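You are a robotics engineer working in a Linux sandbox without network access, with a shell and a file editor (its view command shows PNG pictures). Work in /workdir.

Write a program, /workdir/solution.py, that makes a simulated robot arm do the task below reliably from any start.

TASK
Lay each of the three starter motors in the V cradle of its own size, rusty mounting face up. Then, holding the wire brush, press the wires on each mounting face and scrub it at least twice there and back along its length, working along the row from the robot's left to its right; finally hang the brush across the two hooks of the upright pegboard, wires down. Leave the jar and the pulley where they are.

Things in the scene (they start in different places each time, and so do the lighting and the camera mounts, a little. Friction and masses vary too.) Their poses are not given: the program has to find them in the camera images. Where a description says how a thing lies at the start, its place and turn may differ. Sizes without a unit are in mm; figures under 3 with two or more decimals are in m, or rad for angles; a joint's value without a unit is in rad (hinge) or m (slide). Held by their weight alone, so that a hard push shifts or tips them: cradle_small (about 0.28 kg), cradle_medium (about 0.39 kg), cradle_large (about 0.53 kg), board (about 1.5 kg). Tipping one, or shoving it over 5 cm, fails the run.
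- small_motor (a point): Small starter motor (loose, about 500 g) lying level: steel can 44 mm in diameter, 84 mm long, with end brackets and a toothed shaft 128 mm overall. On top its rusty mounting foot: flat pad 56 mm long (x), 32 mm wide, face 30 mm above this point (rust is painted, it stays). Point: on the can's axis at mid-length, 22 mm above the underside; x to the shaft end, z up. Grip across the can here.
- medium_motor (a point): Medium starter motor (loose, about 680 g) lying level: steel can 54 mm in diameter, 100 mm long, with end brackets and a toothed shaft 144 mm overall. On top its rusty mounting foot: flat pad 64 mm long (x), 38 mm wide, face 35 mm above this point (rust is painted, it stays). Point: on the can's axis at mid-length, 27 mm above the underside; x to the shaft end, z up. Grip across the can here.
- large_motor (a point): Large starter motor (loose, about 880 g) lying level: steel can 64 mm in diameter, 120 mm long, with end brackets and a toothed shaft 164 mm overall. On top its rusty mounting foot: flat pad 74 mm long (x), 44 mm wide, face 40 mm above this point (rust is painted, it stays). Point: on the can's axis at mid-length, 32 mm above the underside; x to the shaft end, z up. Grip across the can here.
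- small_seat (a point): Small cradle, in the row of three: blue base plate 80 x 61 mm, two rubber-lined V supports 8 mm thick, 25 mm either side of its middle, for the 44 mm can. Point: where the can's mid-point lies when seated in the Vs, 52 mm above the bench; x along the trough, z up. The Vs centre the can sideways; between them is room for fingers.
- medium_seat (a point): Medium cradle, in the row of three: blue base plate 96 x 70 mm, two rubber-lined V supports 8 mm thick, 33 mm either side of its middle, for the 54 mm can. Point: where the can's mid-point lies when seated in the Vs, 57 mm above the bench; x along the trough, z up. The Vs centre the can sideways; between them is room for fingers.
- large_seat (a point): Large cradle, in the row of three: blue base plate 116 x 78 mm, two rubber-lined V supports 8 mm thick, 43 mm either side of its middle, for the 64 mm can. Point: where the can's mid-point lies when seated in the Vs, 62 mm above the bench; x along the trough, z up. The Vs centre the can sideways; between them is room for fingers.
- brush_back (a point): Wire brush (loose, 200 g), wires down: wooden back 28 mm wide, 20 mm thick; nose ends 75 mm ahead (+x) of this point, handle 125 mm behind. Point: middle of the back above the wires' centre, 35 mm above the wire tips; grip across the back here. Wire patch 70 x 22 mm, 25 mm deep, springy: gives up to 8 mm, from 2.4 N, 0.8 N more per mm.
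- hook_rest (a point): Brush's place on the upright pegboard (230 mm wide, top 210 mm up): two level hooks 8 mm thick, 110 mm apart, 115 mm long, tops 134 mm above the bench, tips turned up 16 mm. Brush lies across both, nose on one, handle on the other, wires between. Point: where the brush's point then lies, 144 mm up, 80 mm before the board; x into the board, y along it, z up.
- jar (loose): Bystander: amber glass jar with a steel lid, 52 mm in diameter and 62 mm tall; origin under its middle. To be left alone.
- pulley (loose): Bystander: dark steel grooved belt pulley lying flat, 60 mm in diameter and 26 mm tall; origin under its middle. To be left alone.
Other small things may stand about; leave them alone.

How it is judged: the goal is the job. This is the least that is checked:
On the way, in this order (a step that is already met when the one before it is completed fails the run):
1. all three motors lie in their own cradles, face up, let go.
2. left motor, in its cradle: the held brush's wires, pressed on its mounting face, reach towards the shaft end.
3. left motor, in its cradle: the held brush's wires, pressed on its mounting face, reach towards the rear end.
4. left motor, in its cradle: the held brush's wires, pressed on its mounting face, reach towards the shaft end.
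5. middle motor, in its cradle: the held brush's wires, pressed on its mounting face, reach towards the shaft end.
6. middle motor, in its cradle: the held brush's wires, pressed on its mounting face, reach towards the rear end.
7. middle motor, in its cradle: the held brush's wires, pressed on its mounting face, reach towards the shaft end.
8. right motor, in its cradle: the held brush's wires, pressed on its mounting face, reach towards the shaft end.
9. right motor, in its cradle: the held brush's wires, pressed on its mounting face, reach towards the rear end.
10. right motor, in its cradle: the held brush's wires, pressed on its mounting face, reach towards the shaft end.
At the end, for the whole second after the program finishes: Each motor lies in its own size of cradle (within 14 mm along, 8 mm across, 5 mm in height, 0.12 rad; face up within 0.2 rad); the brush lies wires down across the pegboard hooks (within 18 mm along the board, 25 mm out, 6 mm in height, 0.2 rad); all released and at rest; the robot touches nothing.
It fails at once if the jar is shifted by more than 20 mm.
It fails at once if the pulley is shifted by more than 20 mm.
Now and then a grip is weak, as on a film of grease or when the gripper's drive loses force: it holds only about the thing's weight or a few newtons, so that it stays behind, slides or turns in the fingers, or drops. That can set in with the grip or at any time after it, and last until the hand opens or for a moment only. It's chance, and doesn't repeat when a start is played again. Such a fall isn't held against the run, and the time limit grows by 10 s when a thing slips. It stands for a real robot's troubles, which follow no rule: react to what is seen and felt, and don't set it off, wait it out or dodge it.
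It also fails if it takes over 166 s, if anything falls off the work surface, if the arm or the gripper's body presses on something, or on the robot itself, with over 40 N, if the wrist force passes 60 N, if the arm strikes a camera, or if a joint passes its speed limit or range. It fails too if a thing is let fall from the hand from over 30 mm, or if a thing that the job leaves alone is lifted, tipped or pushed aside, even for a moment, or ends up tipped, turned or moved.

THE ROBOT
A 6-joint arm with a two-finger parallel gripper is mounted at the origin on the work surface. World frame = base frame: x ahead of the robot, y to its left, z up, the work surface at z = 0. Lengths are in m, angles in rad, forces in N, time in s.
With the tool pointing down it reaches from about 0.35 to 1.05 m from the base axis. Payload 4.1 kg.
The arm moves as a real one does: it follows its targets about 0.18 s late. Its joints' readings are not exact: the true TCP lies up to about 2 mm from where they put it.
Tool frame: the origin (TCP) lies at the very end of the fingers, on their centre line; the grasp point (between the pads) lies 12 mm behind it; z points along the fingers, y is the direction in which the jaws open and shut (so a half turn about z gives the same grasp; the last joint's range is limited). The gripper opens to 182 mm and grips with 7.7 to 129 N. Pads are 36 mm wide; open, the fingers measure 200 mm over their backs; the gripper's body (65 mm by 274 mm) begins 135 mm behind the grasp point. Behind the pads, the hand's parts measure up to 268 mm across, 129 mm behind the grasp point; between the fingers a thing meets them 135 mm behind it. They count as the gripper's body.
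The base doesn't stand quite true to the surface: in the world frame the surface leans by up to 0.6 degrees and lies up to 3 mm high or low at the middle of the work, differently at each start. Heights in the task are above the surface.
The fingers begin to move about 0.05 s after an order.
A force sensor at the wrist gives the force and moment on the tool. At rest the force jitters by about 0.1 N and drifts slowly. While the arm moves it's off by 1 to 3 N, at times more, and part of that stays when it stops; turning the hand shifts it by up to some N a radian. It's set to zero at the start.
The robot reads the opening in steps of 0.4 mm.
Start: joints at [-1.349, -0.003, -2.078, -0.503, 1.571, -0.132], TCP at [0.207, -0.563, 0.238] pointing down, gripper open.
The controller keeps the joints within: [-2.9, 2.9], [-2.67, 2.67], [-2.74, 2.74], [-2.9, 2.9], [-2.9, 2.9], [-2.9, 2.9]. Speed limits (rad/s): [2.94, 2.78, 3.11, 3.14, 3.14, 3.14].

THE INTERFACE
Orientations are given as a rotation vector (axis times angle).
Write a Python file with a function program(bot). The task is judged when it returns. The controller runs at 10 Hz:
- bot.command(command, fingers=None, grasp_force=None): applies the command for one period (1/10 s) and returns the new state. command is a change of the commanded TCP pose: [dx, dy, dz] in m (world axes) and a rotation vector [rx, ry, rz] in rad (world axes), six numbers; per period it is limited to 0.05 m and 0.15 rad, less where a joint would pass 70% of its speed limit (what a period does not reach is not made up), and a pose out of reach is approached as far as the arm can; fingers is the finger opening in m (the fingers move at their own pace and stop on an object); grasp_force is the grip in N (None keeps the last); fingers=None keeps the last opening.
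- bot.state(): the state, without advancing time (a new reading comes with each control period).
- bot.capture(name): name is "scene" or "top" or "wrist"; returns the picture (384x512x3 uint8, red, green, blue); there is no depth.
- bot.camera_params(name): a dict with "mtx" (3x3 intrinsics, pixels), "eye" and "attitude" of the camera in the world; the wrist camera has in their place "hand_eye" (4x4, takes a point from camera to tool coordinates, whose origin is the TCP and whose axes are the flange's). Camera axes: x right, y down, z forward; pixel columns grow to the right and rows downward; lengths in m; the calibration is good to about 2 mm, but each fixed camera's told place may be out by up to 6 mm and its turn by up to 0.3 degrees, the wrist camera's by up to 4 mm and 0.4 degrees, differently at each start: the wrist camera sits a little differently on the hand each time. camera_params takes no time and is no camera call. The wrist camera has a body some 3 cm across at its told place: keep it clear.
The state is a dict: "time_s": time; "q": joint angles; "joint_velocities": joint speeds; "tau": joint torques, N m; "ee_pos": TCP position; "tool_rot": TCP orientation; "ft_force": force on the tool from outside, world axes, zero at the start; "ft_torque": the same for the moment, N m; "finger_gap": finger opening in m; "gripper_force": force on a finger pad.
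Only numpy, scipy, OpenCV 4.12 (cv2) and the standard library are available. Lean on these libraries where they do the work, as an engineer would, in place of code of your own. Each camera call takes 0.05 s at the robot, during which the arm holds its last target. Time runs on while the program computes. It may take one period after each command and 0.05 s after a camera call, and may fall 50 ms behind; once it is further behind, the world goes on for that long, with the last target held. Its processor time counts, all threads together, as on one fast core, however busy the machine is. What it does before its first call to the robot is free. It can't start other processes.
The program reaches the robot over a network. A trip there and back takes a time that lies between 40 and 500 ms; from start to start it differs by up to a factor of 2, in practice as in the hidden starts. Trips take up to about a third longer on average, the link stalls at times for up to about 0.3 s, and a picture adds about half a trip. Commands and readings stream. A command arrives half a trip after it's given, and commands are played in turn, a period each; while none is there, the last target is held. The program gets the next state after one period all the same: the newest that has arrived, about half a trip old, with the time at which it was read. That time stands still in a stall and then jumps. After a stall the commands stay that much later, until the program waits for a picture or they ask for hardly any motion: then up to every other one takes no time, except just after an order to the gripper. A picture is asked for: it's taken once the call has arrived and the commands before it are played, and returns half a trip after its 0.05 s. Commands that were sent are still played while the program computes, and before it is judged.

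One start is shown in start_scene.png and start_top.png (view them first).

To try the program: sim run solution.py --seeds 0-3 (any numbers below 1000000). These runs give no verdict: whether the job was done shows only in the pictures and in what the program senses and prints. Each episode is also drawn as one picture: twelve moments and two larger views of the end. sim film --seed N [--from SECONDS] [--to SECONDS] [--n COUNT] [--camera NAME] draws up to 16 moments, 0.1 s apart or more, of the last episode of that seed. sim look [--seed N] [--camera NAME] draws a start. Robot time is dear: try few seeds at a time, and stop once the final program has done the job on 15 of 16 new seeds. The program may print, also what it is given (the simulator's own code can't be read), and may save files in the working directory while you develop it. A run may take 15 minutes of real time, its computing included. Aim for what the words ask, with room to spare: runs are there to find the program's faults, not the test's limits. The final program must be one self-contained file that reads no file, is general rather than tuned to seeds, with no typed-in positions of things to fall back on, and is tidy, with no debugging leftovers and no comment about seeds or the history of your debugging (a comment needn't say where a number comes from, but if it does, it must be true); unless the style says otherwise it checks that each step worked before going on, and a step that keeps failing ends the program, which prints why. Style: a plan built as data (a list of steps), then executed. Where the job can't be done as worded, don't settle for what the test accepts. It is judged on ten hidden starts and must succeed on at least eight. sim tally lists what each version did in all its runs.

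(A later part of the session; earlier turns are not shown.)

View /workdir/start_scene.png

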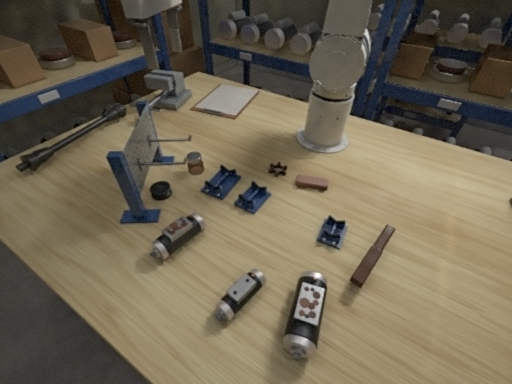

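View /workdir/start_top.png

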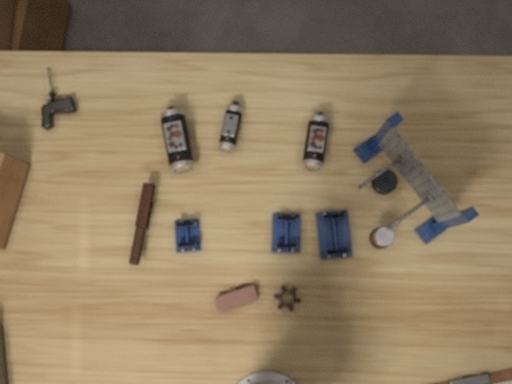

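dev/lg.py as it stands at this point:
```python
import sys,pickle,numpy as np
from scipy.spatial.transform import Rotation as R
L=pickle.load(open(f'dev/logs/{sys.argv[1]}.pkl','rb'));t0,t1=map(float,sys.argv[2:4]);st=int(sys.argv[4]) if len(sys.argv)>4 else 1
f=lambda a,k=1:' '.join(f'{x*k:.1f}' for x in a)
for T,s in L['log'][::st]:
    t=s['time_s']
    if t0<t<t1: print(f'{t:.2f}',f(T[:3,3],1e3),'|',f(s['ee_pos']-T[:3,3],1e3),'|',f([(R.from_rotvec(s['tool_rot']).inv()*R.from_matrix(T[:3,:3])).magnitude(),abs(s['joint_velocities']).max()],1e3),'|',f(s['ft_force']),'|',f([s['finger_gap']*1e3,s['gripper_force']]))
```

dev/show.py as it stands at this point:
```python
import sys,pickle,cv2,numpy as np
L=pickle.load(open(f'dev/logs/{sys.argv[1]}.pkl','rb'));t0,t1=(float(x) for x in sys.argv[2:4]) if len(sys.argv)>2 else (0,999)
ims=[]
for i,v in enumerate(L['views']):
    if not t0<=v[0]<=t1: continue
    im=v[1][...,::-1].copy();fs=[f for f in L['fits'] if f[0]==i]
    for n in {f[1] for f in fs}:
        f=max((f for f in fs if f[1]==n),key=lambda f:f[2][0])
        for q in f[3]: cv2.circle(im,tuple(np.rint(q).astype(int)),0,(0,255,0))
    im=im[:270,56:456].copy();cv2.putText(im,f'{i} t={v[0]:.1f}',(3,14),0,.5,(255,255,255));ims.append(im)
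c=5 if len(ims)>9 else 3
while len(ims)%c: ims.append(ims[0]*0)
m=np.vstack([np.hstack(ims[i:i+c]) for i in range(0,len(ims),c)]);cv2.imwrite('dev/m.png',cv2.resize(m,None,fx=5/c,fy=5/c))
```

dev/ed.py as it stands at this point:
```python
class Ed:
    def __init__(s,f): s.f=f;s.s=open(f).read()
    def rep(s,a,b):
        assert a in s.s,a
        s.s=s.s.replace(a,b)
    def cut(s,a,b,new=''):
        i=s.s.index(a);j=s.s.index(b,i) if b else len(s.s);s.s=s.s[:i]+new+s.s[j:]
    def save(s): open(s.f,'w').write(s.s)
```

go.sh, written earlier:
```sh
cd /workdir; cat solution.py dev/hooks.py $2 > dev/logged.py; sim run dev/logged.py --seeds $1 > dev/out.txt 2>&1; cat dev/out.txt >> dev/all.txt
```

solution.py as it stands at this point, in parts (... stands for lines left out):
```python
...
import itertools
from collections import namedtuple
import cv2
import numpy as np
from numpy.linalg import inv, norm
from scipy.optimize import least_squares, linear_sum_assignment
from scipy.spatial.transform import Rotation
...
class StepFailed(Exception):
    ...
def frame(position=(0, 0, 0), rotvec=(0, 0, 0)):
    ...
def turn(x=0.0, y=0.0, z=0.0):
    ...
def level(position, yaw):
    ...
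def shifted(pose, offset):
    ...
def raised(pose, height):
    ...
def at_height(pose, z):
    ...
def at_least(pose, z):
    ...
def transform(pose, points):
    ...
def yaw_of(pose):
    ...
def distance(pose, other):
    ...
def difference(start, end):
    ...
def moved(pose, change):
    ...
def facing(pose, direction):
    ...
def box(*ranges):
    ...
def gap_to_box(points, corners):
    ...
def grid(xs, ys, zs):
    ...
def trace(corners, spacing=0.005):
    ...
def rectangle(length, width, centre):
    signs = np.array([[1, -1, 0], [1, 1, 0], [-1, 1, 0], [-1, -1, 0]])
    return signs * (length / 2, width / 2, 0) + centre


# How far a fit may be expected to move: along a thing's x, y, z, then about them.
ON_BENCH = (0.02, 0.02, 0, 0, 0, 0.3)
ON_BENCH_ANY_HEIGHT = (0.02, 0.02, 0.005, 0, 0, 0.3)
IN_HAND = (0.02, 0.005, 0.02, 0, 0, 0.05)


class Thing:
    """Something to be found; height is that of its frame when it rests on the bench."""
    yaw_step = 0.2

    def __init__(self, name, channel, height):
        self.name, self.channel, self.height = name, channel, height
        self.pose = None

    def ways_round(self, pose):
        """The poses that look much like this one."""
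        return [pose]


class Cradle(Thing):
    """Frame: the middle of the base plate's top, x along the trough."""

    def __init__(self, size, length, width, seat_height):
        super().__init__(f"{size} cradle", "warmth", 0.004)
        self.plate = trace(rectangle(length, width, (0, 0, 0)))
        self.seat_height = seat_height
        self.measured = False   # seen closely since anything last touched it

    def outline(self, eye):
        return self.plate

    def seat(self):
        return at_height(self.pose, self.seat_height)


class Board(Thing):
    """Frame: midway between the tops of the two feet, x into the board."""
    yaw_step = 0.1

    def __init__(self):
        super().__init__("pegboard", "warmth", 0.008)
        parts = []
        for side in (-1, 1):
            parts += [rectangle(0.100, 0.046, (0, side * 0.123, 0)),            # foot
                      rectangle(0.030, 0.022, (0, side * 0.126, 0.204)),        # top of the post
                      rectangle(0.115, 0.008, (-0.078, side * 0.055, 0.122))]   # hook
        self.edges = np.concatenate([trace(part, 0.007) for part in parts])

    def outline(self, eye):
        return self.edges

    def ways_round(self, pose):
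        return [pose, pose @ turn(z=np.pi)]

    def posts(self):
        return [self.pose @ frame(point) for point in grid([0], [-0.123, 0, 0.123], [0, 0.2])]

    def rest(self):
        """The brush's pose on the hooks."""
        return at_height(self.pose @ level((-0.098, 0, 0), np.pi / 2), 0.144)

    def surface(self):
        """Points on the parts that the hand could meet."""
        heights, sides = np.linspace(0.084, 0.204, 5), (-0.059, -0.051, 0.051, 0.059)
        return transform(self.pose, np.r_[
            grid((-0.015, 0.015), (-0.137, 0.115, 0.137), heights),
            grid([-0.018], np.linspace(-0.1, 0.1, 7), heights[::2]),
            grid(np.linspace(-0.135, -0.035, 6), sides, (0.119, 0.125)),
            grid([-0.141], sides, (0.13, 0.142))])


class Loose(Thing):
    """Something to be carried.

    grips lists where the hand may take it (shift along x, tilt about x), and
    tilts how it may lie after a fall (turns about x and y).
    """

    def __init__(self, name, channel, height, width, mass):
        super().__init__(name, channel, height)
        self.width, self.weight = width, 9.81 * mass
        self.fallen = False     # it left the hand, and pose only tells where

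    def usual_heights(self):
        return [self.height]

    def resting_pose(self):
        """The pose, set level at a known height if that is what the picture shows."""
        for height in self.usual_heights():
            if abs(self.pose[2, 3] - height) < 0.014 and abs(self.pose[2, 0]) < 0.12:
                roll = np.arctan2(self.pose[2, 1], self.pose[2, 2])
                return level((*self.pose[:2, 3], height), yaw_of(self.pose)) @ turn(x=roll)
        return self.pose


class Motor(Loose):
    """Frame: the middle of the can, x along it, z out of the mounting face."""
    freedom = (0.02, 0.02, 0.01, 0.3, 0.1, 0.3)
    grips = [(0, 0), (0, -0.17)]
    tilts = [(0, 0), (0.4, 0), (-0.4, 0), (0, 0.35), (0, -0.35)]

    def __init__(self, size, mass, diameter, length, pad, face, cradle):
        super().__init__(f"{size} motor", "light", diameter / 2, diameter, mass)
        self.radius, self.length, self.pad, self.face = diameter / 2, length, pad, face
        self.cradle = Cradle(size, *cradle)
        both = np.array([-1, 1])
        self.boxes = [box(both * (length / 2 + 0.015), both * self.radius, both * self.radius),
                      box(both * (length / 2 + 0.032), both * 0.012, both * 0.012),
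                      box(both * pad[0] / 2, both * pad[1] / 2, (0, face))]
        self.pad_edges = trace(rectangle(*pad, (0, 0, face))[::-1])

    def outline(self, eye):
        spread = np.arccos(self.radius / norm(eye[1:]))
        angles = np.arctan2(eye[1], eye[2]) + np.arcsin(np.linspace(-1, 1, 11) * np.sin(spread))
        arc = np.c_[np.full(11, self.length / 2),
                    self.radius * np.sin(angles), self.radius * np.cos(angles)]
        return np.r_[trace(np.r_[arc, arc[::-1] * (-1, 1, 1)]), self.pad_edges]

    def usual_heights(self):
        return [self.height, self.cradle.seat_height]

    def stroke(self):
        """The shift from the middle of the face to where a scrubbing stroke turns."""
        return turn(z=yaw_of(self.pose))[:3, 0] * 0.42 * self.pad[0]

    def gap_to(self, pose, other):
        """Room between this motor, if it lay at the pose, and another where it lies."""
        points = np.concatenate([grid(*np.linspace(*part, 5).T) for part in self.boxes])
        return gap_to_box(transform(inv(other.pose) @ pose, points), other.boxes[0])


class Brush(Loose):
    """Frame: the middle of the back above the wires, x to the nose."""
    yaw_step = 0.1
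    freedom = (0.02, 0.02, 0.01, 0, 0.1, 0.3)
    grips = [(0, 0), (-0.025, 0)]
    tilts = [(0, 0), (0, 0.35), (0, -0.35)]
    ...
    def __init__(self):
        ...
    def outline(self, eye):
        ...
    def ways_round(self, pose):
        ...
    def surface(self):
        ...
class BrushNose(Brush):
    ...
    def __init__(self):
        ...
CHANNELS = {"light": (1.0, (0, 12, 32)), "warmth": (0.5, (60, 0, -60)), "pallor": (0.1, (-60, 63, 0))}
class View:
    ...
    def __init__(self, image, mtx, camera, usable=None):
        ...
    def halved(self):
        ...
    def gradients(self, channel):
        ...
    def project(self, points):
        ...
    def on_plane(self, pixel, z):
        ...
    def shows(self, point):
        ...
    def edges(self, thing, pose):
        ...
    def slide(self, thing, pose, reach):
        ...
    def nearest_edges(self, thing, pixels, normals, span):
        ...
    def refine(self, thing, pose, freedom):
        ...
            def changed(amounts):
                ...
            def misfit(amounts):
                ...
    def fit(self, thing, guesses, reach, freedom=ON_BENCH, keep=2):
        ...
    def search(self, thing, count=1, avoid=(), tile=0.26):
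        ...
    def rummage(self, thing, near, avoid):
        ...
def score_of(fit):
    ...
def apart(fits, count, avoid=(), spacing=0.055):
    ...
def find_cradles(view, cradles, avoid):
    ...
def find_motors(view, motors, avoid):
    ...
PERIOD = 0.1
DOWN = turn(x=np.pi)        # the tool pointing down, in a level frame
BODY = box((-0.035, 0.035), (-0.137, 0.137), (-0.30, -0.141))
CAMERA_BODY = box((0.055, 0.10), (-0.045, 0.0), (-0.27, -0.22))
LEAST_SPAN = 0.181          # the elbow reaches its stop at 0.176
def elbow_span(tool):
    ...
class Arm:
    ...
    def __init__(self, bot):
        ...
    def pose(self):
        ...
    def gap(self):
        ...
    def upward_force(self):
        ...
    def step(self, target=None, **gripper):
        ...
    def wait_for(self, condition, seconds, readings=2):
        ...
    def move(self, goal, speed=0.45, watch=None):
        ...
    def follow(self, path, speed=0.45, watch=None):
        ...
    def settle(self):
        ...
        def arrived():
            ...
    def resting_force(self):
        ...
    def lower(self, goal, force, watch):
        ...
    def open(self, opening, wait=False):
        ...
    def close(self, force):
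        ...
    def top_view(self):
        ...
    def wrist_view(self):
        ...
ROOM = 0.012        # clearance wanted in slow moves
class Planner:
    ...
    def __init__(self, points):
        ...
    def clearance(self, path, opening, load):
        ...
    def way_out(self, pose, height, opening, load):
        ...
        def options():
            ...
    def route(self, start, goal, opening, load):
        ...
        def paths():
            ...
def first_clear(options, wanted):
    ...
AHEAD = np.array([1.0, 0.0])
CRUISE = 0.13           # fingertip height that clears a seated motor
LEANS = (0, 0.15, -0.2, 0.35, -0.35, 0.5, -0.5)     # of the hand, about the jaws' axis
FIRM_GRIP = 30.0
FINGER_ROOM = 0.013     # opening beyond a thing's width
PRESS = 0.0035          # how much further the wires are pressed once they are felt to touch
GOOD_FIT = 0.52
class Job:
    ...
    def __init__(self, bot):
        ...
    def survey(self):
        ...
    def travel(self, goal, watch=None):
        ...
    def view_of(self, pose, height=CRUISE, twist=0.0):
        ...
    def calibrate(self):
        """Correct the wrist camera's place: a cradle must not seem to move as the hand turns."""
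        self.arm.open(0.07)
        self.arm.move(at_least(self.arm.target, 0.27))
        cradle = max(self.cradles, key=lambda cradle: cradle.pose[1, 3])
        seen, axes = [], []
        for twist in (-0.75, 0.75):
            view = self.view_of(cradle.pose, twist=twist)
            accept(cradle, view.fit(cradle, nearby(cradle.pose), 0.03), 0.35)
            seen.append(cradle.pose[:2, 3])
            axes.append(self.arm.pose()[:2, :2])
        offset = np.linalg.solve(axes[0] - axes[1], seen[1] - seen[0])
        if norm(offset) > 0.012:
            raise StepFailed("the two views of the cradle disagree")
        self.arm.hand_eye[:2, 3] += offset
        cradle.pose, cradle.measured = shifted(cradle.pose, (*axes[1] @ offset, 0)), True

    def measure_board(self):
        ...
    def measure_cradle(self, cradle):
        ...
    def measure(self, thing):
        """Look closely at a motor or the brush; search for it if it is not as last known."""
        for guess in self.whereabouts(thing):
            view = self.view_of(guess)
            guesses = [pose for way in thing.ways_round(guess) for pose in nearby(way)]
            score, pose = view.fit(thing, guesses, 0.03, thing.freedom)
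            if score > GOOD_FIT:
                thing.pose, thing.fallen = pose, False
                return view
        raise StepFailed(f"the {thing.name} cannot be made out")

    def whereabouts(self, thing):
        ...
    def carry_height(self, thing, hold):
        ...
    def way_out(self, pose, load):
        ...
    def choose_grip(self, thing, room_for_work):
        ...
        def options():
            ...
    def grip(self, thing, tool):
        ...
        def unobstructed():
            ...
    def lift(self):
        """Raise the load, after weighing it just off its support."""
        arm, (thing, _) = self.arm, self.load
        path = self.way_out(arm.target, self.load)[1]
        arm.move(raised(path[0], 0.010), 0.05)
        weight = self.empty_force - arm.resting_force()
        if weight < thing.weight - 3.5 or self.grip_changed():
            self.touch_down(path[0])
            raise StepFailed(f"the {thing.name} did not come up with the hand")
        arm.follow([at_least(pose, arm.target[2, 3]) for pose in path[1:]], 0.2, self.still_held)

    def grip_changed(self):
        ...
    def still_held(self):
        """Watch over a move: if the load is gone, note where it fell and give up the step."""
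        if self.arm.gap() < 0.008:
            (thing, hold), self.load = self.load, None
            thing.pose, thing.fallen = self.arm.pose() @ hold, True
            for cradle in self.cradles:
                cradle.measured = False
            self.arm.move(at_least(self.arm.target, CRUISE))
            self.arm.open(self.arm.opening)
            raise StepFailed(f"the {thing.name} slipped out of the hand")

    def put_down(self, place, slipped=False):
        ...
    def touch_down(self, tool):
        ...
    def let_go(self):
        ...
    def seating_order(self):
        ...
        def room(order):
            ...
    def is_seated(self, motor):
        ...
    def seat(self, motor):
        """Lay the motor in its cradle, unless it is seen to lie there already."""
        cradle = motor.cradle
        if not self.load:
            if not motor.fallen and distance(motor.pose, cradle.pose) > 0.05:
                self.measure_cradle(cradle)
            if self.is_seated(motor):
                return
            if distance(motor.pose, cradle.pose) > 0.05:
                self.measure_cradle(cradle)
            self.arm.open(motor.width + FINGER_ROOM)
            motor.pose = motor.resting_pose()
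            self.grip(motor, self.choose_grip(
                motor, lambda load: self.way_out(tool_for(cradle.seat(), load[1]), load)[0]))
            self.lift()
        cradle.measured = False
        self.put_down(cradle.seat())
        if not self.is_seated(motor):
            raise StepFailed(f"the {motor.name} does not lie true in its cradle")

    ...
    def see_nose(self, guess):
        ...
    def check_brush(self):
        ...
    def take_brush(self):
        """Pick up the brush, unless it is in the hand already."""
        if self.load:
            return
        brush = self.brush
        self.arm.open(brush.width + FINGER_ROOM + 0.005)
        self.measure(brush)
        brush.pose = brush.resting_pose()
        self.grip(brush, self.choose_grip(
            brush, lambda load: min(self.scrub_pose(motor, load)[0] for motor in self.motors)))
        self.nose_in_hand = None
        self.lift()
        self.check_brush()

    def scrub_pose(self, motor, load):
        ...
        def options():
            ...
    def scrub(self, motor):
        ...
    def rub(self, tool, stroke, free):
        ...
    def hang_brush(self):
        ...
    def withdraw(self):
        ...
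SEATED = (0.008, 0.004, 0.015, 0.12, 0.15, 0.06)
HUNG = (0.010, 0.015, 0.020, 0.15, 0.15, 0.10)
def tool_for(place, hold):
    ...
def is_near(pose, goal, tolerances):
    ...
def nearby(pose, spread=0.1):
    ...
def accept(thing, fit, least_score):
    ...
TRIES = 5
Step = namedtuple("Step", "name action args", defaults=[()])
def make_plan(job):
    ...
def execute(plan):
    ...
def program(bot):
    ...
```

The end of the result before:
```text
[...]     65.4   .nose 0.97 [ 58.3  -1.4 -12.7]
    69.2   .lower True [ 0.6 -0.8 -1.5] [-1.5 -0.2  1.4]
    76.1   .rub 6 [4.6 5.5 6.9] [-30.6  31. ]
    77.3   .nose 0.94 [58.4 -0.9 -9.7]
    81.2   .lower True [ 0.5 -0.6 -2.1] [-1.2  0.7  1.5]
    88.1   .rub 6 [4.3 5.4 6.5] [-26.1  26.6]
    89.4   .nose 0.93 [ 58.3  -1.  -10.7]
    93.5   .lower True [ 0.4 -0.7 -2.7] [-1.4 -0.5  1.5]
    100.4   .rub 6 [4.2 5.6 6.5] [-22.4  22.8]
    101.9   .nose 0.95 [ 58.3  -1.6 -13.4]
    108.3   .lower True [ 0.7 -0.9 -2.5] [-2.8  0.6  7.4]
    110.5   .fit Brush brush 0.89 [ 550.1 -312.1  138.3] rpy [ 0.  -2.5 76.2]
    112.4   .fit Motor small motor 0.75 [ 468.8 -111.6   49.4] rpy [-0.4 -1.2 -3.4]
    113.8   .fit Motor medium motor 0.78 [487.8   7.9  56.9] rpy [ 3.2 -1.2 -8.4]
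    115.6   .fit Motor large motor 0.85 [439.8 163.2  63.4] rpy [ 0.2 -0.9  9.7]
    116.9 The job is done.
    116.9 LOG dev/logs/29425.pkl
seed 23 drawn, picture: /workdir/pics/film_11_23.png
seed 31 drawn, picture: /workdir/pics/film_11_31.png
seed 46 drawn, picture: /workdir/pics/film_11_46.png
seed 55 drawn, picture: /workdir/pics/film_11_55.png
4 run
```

```bash
cd /workdir; python3 dev/lg.py 20510 32.7 35.3; echo; python3 dev/lg.py 20510 41 51.5 4; python3 dev/show.py 20510 65 130
```

View /workdir/dev/m.png

```text
32.73 679.7 184.7 14.0 | 0.7 -0.3 1.6 | 2.6 6.4 | -1.1 0.9 0.1 | 67.2 0.0
32.83 679.7 184.7 14.0 | 0.6 -0.4 1.6 | 2.5 2.9 | -1.1 0.8 0.0 | 64.2 0.0
32.92 679.7 184.7 14.0 | 0.5 -0.4 1.5 | 2.6 4.9 | -0.9 1.1 1.2 | 53.7 30.0
33.02 679.7 184.7 14.0 | 0.5 -0.4 1.5 | 2.6 1.5 | -0.8 0.9 0.7 | 53.7 30.0
33.12 679.7 184.7 16.6 | 0.5 -0.4 -1.1 | 2.6 2.6 | -1.5 0.8 1.3 | 53.7 30.0
33.23 679.7 184.7 21.4 | 0.4 -0.4 -6.2 | 2.2 4.1 | -0.4 1.9 3.0 | 53.7 30.0
33.33 679.7 184.7 24.0 | 0.4 -0.4 -8.8 | 2.2 3.4 | -0.6 2.2 2.2 | 53.7 30.0
33.42 679.7 184.7 24.0 | 0.2 -0.5 -8.4 | 1.6 72.9 | 0.1 2.3 -2.8 | 53.7 30.0
33.51 679.7 184.7 24.0 | -0.8 -0.6 -6.4 | 1.6 86.9 | -0.7 1.8 -3.4 | 53.7 30.0
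33.62 679.7 184.7 24.0 | -0.5 -0.6 -2.2 | 1.1 55.0 | -1.1 1.0 -2.8 | 53.7 30.0
33.72 679.7 184.7 24.0 | -0.3 -0.6 -0.4 | 1.4 19.1 | -1.0 0.4 -3.1 | 53.7 30.0
33.83 679.7 184.7 24.0 | -0.4 -0.6 -0.0 | 1.2 4.8 | -0.1 1.8 -3.4 | 53.7 30.0
33.92 679.7 184.7 24.0 | -0.5 -0.6 -0.0 | 1.1 3.8 | 0.4 1.5 -2.9 | 53.7 30.0
34.02 679.7 184.7 28.1 | -0.6 -0.6 -4.1 | 1.0 2.6 | 0.1 1.8 -3.4 | 53.7 30.0
34.12 679.7 184.7 38.8 | -0.7 -0.6 -14.8 | 1.0 17.3 | 0.1 1.8 -3.2 | 53.7 30.0
34.23 679.7 184.7 54.0 | -1.4 -0.7 -28.9 | 2.1 86.1 | -0.3 2.4 -4.1 | 53.7 30.0
34.32 679.7 184.7 71.5 | -2.5 -0.9 -42.2 | 4.4 173.1 | -0.6 3.4 -1.1 | 53.3 29.9
34.42 679.7 184.7 88.9 | -2.3 -0.8 -48.2 | 2.2 282.2 | -1.1 3.0 22.1 | 47.4 31.9
34.52 679.7 184.7 104.1 | -2.5 -1.0 -46.9 | 2.8 392.6 | -1.3 3.0 -4.2 | 38.0 30.0
34.62 679.7 184.7 114.9 | -3.7 -1.3 -42.5 | 5.0 373.7 | -0.9 -0.4 -1.2 | 14.6 0.0
34.73 679.7 184.7 118.9 | -3.2 -1.2 -29.8 | 3.6 342.6 | -1.2 1.7 0.5 | 1.8 0.0
34.83 679.7 184.7 121.8 | -2.5 -1.1 -17.9 | 1.8 262.2 | -1.4 0.7 1.2 | 0.4 0.0
34.92 679.7 184.7 127.1 | -1.3 -0.9 -13.0 | 2.0 155.2 | -0.6 0.5 1.0 | 0.4 0.0
35.02 679.7 184.7 130.0 | -0.7 -0.8 -10.9 | 1.8 113.9 | -0.8 1.2 0.4 | 0.4 0.0
35.12 679.7 184.7 130.0 | -1.1 -0.9 -8.0 | 2.0 109.7 | -1.0 0.8 -0.3 | 0.4 0.0
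35.23 674.8 184.4 133.9 | 4.2 -0.4 -7.4 | 2.6 70.7 | -1.2 0.8 0.1 | 3.3 0.0

41.15 572.7 125.1 130.0 | -111.6 -62.0 -3.1 | 49.3 940.8 | -1.4 1.7 -0.0 | 67.2 0.0
41.56 673.2 179.6 130.0 | -68.6 -41.8 -1.7 | 29.8 835.4 | -0.1 1.9 0.0 | 67.2 0.0
41.96 678.6 182.6 130.0 | -4.7 -7.1 -1.9 | 7.1 112.1 | -0.3 0.9 -0.1 | 67.2 0.0
42.36 678.6 182.6 130.0 | -0.4 -0.8 0.9 | 1.3 11.0 | -1.1 1.3 0.1 | 67.2 0.0
42.76 678.6 182.6 104.9 | -0.4 -0.5 24.4 | 1.0 40.3 | -1.1 1.2 0.7 | 67.2 0.0
43.15 678.6 182.6 39.1 | 2.7 -0.0 50.7 | 3.7 368.0 | -0.9 1.1 -0.0 | 67.2 0.0
43.56 678.6 182.6 14.0 | 1.3 -0.2 12.5 | 0.7 225.6 | -0.8 1.0 -1.0 | 67.2 0.0
43.96 678.6 182.6 14.0 | 0.7 -0.3 1.6 | 2.6 2.3 | -0.9 1.2 0.0 | 67.2 0.0
44.36 678.6 182.6 16.6 | 0.5 -0.3 -1.1 | 2.5 5.1 | -0.2 1.5 0.5 | 53.7 30.0
44.76 678.6 182.6 24.0 | -1.1 -0.6 -6.7 | 2.4 82.0 | -0.8 0.6 -8.1 | 53.7 30.0
45.16 678.6 182.6 24.0 | -0.7 -0.5 -0.2 | 0.7 3.9 | -1.1 0.8 -7.0 | 53.7 30.0
45.55 678.6 182.6 54.0 | -1.3 -0.6 -29.1 | 1.8 76.8 | -1.0 0.9 -8.0 | 53.7 30.0
45.96 678.6 182.6 114.8 | -2.0 -0.8 -52.0 | 2.8 328.7 | -0.8 0.3 -8.3 | 53.7 30.0
46.36 635.2 154.3 118.9 | 43.8 27.8 -1.8 | 32.8 99.6 | 0.1 1.2 -5.5 | 53.7 30.0
46.75 512.2 74.4 118.9 | 113.2 79.5 1.8 | 74.5 759.2 | 0.8 2.0 -7.7 | 53.7 30.0
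47.16 440.7 27.9 118.9 | 62.5 42.2 2.8 | 38.9 686.5 | -3.3 0.8 -7.6 | 53.7 30.0
47.55 440.7 27.9 118.9 | 5.2 2.1 4.4 | 11.4 78.5 | -1.9 0.7 -7.0 | 53.7 30.0
47.95 440.7 27.9 114.7 | 0.4 -0.4 4.7 | 1.3 11.6 | -0.9 1.2 -6.9 | 53.7 30.0
48.36 440.7 27.9 65.8 | 1.4 -0.6 47.0 | 7.6 426.8 | -0.5 0.7 -5.1 | 53.7 30.0
48.76 440.7 27.9 61.5 | -2.2 -0.2 3.9 | 5.1 238.6 | -1.7 1.0 -8.6 | 53.7 12.7
49.16 440.7 27.9 61.5 | 0.7 -0.6 1.8 | 3.4 10.1 | -1.4 1.0 -6.5 | 53.7 12.7
49.56 440.7 27.9 53.4 | 0.6 -0.6 9.1 | 2.7 57.6 | -1.1 1.0 -6.2 | 53.7 12.7
49.96 440.7 27.9 49.4 | -0.4 -0.4 3.7 | 0.3 76.1 | -1.6 1.3 -6.9 | 53.7 12.7
50.35 440.7 27.9 47.0 | 0.1 -0.5 3.0 | 1.6 33.1 | -1.3 1.2 -6.9 | 53.7 12.7
50.76 440.7 27.9 44.6 | 0.1 -0.5 2.9 | 1.5 28.1 | -1.0 1.1 -7.3 | 53.7 12.7
51.16 440.7 27.9 42.2 | 0.4 -0.0 3.1 | 2.4 35.3 | -6.4 2.6 3.4 | 53.7 12.7
```

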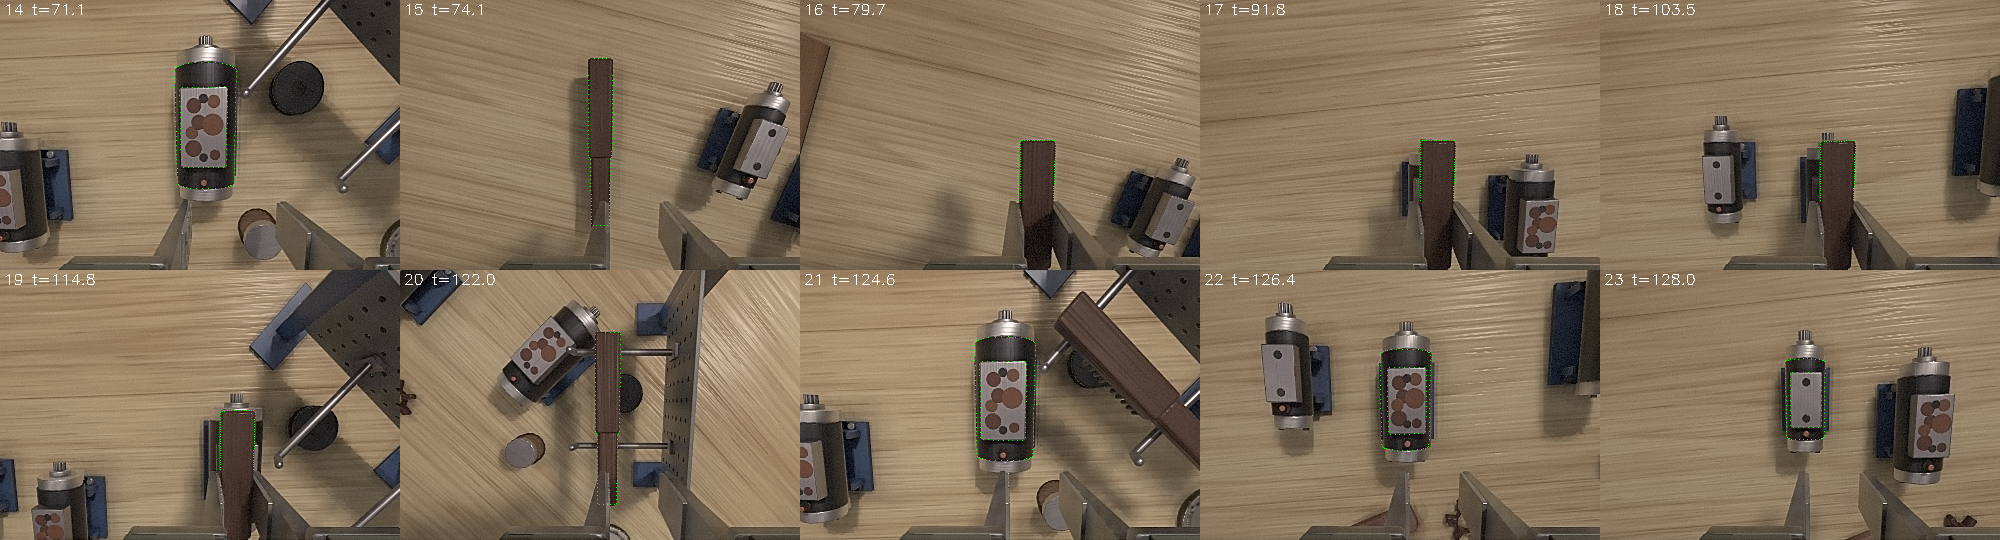

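```bash
cd /workdir/dev; python3 - <<'E'
from ed import Ed
e=Ed('../solution.py')
e.rep("if weight < thing.weight - 3.5 or self.grip_changed():","too_light = thing is not self.brush and weight < 0.6 * thing.weight    # the brush's is noise\n        if too_light or self.grip_changed():")
e.rep("view = self.view_of(guess)\n","view = self.view_of(guess @ frame(thing.middle))\n")
e.rep("    grips = [(0, 0), (0, -0.17)]\n","    middle = (0, 0, 0)\n    grips = [(0, 0), (0, -0.17)]\n")
e.rep("    grips = [(0, 0), (-0.025, 0)]\n","    middle = (-0.025, 0, 0)\n    grips = [(0, 0), (-0.025, 0)]\n")
e.rep('''        self.arm.open(brush.width + FINGER_ROOM + 0.005)
        self.measure(brush)
''','''        self.arm.open(LOOKING_OPENING)
        self.measure(brush)
        self.arm.open(brush.width + FINGER_ROOM + 0.005)
''')
e.rep("self.arm.open(0.07)","self.arm.open(LOOKING_OPENING)")
e.rep("PRESS = ","LOOKING_OPENING = 0.075  # keeps the fingers out of the middle of the picture\nPRESS = ")
e.rep("cradle.measured = False\n            self.arm.move","cradle.measured &= distance(cradle.pose, thing.pose) > 0.25\n            self.arm.move")
e.save()
E
cat > inj.py <<'E'

# ---- fault injection: the fingers let go for a moment part-way through a carry
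_I=dict(n=None,open=0,done=set(),k=0);_rng=np.random.default_rng()
_tr=Job.travel
def _travel(s,goal,watch=None):
    if s.load and distance(goal,s.arm.target)>.1:
        key=s.load[0].name
        if key=='brush':
            _I['k']+=1;key=('brush',_I['k']) if _I['k'] in (1,4) else None
        if key and key not in _I['done']:
            _I['done'].add(key);_I['n']=(s.arm.target,distance(goal,s.arm.target)*_rng.uniform(.45,.97))
    _tr(s,goal,watch)
Job.travel=_travel
_st=Arm.step
def _step(s,target=None,**k):
    if _I['n'] and distance(_I['n'][0],s.target)>_I['n'][1]:
        _I['n']=None;_I['open']=3;k['fingers']=s.gap()+.002;print('INJECT',_p(s.target))
    elif _I['open']:
        _I['open']-=1
        if not _I['open']: k['fingers']=0.
    _st(s,target,**k)
Arm.step=_step
E
bash go.sh 2-4 dev/inj.py; grep -v 'near True\|nose\|lower True\|rub 6' out.txt
```

```text
seed 2: ran (53.64 s, 2.16 s of it while the program computed)
  peaks (forces smoothed over 0.04 s; joint_speed as a share of its limit): {'wrist_N': 9.77, 'joint_speed': 0.45}
  printed:
    0.0 survey the bench: done
    6.1   .fit Cradle small cradle 0.66 [467.2  96.6   4. ] rpy [  0.    0.  -11.8]
    8.7   .fit Cradle small cradle 0.63 [469.5  91.5   4. ] rpy [  0.    0.  -10.7]
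    8.7   .cal [ 3.6 -2.1  0. ]
    8.7 calibrate the wrist camera: done
    11.3   .fit Board pegboard 0.37 [ 596.  -360.6    3. ] rpy [  0.    0.  -95.9]
    11.3 measure the pegboard: done
    13.3   .fit Motor small motor 0.8 [692.7  53.1  18. ] rpy [ 0.4 -0.6 22. ]
    18.7 INJECT [519.4  86.2 109.8] rpy [-314.1   -0.2   -3.7]
    20.1 seat the small motor: try 1 failed: the small motor slipped out of the hand
    21.8   .fit Motor small motor 0.67 [453.4 -18.6  47.6] rpy [-31.4   6.3 -13.7]
    21.8   .fit Motor small motor 0.47 [555.9 206.5  51.6] rpy [ -8.7 -19.8 127.3]
    21.8   .fit Motor small motor 0.42 [523.7 137.6  72.1] rpy [-24.1  -1.5 -35.1]
    21.8   .fit Motor small motor 0.55 [453.2 -12.3  73. ] rpy [ 44.1 -10.  -10.2]
    23.5   .fit Motor small motor 0.6 [452.7 -31.   46.3] rpy [-19.4  10.5 -12.1]
    24.9   .fit Cradle small cradle 0.58 [447.9  79.4   4. ] rpy [  0.    0.  -68.2]
    30.6 seat the small motor: try 2 failed: no firm grip on the small motor (opening 0 mm)
    32.2   .fit Motor small motor 0.6 [452.7 -32.5  50.8] rpy [-19.   13.9 -11.9]
    32.3   .hold [450.8 -34.6  39.1] rpy [295.2  13.9 -11.9]
    37.9 seat the small motor: try 3 failed: no firm grip on the small motor (opening 0 mm)
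    39.5   .fit Motor small motor 0.59 [453.3 -33.   47.5] rpy [-17.9  11.1 -12.1]
    45.1 seat the small motor: try 4 failed: no firm grip on the small motor (opening 0 mm)
    46.6   .fit Motor small motor 0.58 [453.9 -33.   51.4] rpy [-17.9  10.4 -11.9]
    52.2 seat the small motor: try 5 failed: no firm grip on the small motor (opening 0 mm)
    52.2 Stopped: could not seat the small motor in 5 tries.
    52.2 LOG dev/logs/29650.pkl
seed 3: ran (56.52 s, 2.77 s of it while the program computed)
  peaks (forces smoothed over 0.04 s; joint_speed as a share of its limit): {'wrist_N': 11.61, 'joint_speed': 0.45}
  printed:
    0.0 survey the bench: done
    6.8   .fit Cradle large cradle 0.84 [479.2 158.2   4. ] rpy [  0.    0.  313.6]
    9.3   .fit Cradle large cradle 0.82 [479.6 156.7   4. ] rpy [  0.    0.  313.6]
    9.3   .cal [ 1.1 -0.3 -0. ]
    9.3 calibrate the wrist camera: done
    11.8   .fit Board pegboard 0.43 [ 585.1 -402.2    7.7] rpy [  0.    0.  -80.2]
    11.8 measure the pegboard: done
    13.7   .fit Cradle small cradle 0.78 [454.    5.3   4. ] rpy [   0.     0.  -313.7]
    15.6   .fit Motor small motor 0.78 [624.7 280.1  19.1] rpy [  1.2  -1.3 -11.8]
    21.1 INJECT [518.6 108.7 108.6] rpy [-313.7   -0.2   -4.2]
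    22.6 seat the small motor: try 1 failed: the small motor slipped out of the hand
    24.1   .fit Motor small motor 0.62 [486.  133.1  16.7] rpy [-9.  -1.6 -0.5]
    24.1   .fit Motor small motor 0.51 [467.3  96.9 119.1] rpy [-3.6 -0.4 -0.7]
    24.1   .fit Motor small motor 0.35 [567.9 -95.3  49.5] rpy [  5.6  -6.5 -25.3]
    24.1   .fit Motor small motor 0.37 [489.2  47.6 104.8] rpy [44.5 -0.5 36.3]
    25.9   .fit Motor small motor 0.43 [485.6 132.9  16.2] rpy [-1.8 -6.5 -0.7]
    26.1   .fit Motor small motor 0.64 [480.6 139.4  65.4] rpy [  1.8 -17.5  -1.5]
    26.1   .fit Motor small motor 0.62 [508.3  59.3  19.8] rpy [45.7  4.5 30.8]
    26.1   .fit Motor small motor 0.48 [494.4  69.1 110.1] rpy [-2.2 -0.8 30.1]
    26.1   .fit Motor small motor 0.6 [473.1 167.3  49.3] rpy [ 2.   3.8 -0.7]
    27.4   .fit Motor small motor 0.63 [478.2 140.7  67.3] rpy [ 1.7 -9.1 -0.9]
    28.9   .fit Cradle small cradle 0.64 [453.8  -2.    4. ] rpy [  0.    0.  289.4]
    29.0   .hold [479.3 140.9  55.4] rpy [-312.5   -9.1   -0.9]
    34.6 seat the small motor: try 2 failed: no firm grip on the small motor (opening 0 mm)
    36.0   .fit Motor small motor 0.64 [478.5 140.5  66.8] rpy [  0.2 -11.2  -1.2]
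    36.0   .hold [479.8 140.5  54.9] rpy [-314.   -11.2   -1.2]
    41.4 seat the small motor: try 3 failed: no firm grip on the small motor (opening 0 mm)
    42.7   .fit Motor small motor 0.66 [472.8 140.6  62.7] rpy [-0.1 -8.5 -0.6]
    48.1 seat the small motor: try 4 failed: no firm grip on the small motor (opening 0 mm)
    49.5   .fit Motor small motor 0.66 [472.8 140.6  57.9] rpy [ 0.4 -5.7 -1.5]
    55.1 seat the small motor: try 5 failed: no firm grip on the small motor (opening 0 mm)
    55.1 Stopped: could not seat the small motor in 5 tries.
    55.1 LOG dev/logs/57279.pkl
seed 4: ran (92.56 s, 4.64 s of it while the program computed)
  peaks (forces smoothed over 0.04 s; joint_speed as a share of its limit): {'wrist_N': 20.01, 'joint_speed': 0.46}
  printed:
    0.0 survey the bench: done
    7.1   .fit Cradle small cradle 0.7 [434.3 127.3   4. ] rpy [  0.    0.  303.9]
    9.8   .fit Cradle small cradle 0.65 [435.7 126.9   4. ] rpy [  0.    0.  302.1]
    9.8   .cal [ 0.3 -1.1 -0. ]
    9.8 calibrate the wrist camera: done
    12.4   .fit Board pegboard 0.46 [ 577.4 -360.1    8. ] rpy [  0.    0.  -93.9]
    12.4 measure the pegboard: done
    14.8   .fit Motor small motor 0.89 [621.7 268.9  17.3] rpy [ 0.4 -0.2 22.6]
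    20.2 INJECT [528.7 198.4 107.6] rpy [-314.    -0.1    5.3]
    21.8 seat the small motor: try 1 failed: the small motor slipped out of the hand
    23.4   .fit Motor small motor 0.79 [520.3 195.9  24.5] rpy [6.3 1.5 7.2]
    23.4   .fit Motor small motor 0.87 [521.4 196.9  20.7] rpy [8.2 0.5 4.7]
    23.4   .fit Motor small motor 0.51 [478.7   2.5  33.4] rpy [-2.9  2.9 -9. ]
    23.4   .fit Motor small motor 0.54 [481.   32.   74.1] rpy [-32.9  -1.4  -8.3]
    25.2   .fit Motor small motor 0.87 [521.8 196.6  18.1] rpy [-0.7 -0.5  4.2]
    26.7   .fit Cradle small cradle 0.63 [434.6 127.8   4. ] rpy [  0.    0.  304.7]
    39.1   .fit Motor small motor 0.72 [436.  128.4  48.8] rpy [  1.7   0.2 -10.5]
    39.1 seat the small motor: done
    40.7   .fit Cradle medium cradle 0.68 [488.2   4.    4. ] rpy [ 0.   0.  -8.9]
    42.3   .fit Motor medium motor 0.92 [ 607.4 -123.8   23.1] rpy [-0.2 -1.3  9.4]
    48.3 INJECT [503.6 -12.2 115.2] rpy [314.   -0.2  -6.6]
    49.5 seat the medium motor: try 1 failed: the medium motor slipped out of the hand
    51.0   .fit Motor medium motor 0.6 [537.4  90.9  29.1] rpy [-18.   -3.5  30.9]
    51.0   .fit Motor medium motor 0.48 [528.2  76.7  72.3] rpy [-54.2  -3.2  31.6]
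    51.0   .fit Motor medium motor 0.29 [513.  131.4  15.8] rpy [ 1.  -9.7  2. ]
    51.0   .fit Motor medium motor 0.39 [450.3  56.2  61.5] rpy [  -1.2   -0.6 -157.3]
    52.8   .fit Motor medium motor 0.53 [536.   90.3  33.1] rpy [-27.3   0.8  31.3]
    54.2   .fit Cradle medium cradle 0.69 [486.7   3.    4. ] rpy [ 0.   0.  -4.1]
    54.3   .hold [537.1  87.   14.5] rpy [286.9  -0.   31.3]
    65.5   .fit Motor medium motor 0.44 [486.6   5.   66.7] rpy [-7.6 -1.6 -4. ]
    66.8   .fit Motor medium motor 0.6 [487.2   5.2  70.8] rpy [-27.6   1.6  -4.5]
    66.8   .fit Motor medium motor 0.37 [443.8  67.5  21.2] rpy [  -2.4    1.1 -162.4]
    66.8   .fit Motor medium motor 0.32 [452.8  61.9  53.5] rpy [   5.    -4.9 -144.5]
    66.8   .fit Motor medium motor 0.34 [482.5  62.9 123.7] rpy [ -42.9   13.8 -156.5]
    68.7   .fit Motor medium motor 0.53 [487.    2.3  70.6] rpy [-34.8   0.7  -5.4]
    68.7   .near False [  0.3  -0.7  13.6 -34.8   0.9  -1.2]
    68.7   .fit Cradle medium cradle 0.32 [488.    0.9   4. ] rpy [ 0.   0.  -4.3]
    68.7   .near False [  0.3  -0.7  13.6 -34.8   0.9  -1.2]
    68.7 seat the medium motor: try 2 failed: the medium motor does not lie true in its cradle
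    69.2   .fit Motor medium motor 0.52 [486.7   2.1  70.5] rpy [-35.3   0.8  -5.6]
    69.2   .near False [  0.1  -0.8  13.5 -35.3   1.1  -1.3]
    69.2   .fit Cradle medium cradle 0.32 [485.6   0.9   4. ] rpy [ 0.   0.  -4.9]
    69.2   .near False [  0.1  -0.8  13.5 -35.3   1.1  -1.3]
    73.5 seat the medium motor: try 3 failed: no firm grip on the medium motor (opening 61 mm)
    75.4   .fit Motor medium motor 0.58 [488.1  -5.3  61.5] rpy [-37.9   6.6  -7. ]
    75.4   .near False [  1.8  -8.2   4.5 -37.8   7.1  -1.6]
    75.4   .fit Cradle medium cradle 0.41 [487.5   0.7   4. ] rpy [ 0.   0.  -5.5]
    75.4   .near False [  1.   -6.    4.5 -37.8   6.8  -0.2]
    79.6 seat the medium motor: try 4 failed: no firm grip on the medium motor (opening 65 mm)
    81.3   .fit Motor medium motor 0.51 [481.3 -20.6  63.3] rpy [-36.9  -0.3 -10.2]
    82.6   .fit Motor medium motor 0.62 [481.8 -20.5  62.5] rpy [-36.8   0.1 -10.4]
    82.6   .fit Motor medium motor 0.37 [460.   49.1 114.9] rpy [  -0.5   38.9 -164.9]
    82.6   .fit Motor medium motor 0.4 [489.6 -14.8 115.6] rpy [ 40.    2.7 -10.7]
    82.6   .fit Motor medium motor 0.47 [525.6 -80.1  55.3] rpy [   0.    -1.1 -157.1]
    84.2   .fit Motor medium motor 0.51 [481.3 -19.8  63.4] rpy [-35.   -4.5  -8.5]
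    84.5   .fit Motor medium motor 0.51 [481.3 -20.2  63.1] rpy [-35.2  -0.3  -9.8]
    84.5   .fit Motor medium motor 0.36 [ 410.9 -154.   110.9] rpy [  9.4  30.  -13.4]
    84.5   .fit Motor medium motor 0.27 [443.1  42.6  84.9] rpy [  4.3  -0.9 145.1]
    84.5   .fit Motor medium motor 0.38 [520.1 -90.6  62.6] rpy [   3.5  -34.  -165. ]
    85.3   .fit Motor medium motor 0.49 [481.1 -20.   63.2] rpy [-34.7  -1.3  -9.4]
    89.9   .fit Motor medium motor 0.45 [484.  -20.7  49.4] rpy [ 3.8 -0.7 -9. ]
    90.2   .fit Motor medium motor 0.52 [481.5 -20.1  63.4] rpy [-34.8  -1.6  -9.2]
    90.2   .fit Motor medium motor 0.36 [ 410.3 -153.7  111.9] rpy [  9.5  30.3 -13.1]
    90.2   .fit Motor medium motor 0.24 [445.7  48.2  83.4] rpy [ -1.4 -35.6 149. ]
    90.2   .fit Motor medium motor 0.37 [520.1 -88.9  62.7] rpy [   3.5  -28.6 -164.2]
    91.1   .fit Motor medium motor 0.51 [481.4 -20.2  63.5] rpy [-61.4  -1.8  -9.5]
    91.1 seat the medium motor: try 5 failed: the medium motor cannot be made out
    91.1 Stopped: could not seat the medium motor in 5 tries.
    91.1 LOG dev/logs/22046.pkl
seed 2 drawn, picture: /workdir/pics/film_14_2.png
seed 3 drawn, picture: /workdir/pics/film_14_3.png
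seed 4 drawn, picture: /workdir/pics/film_14_4.png
3 run
```

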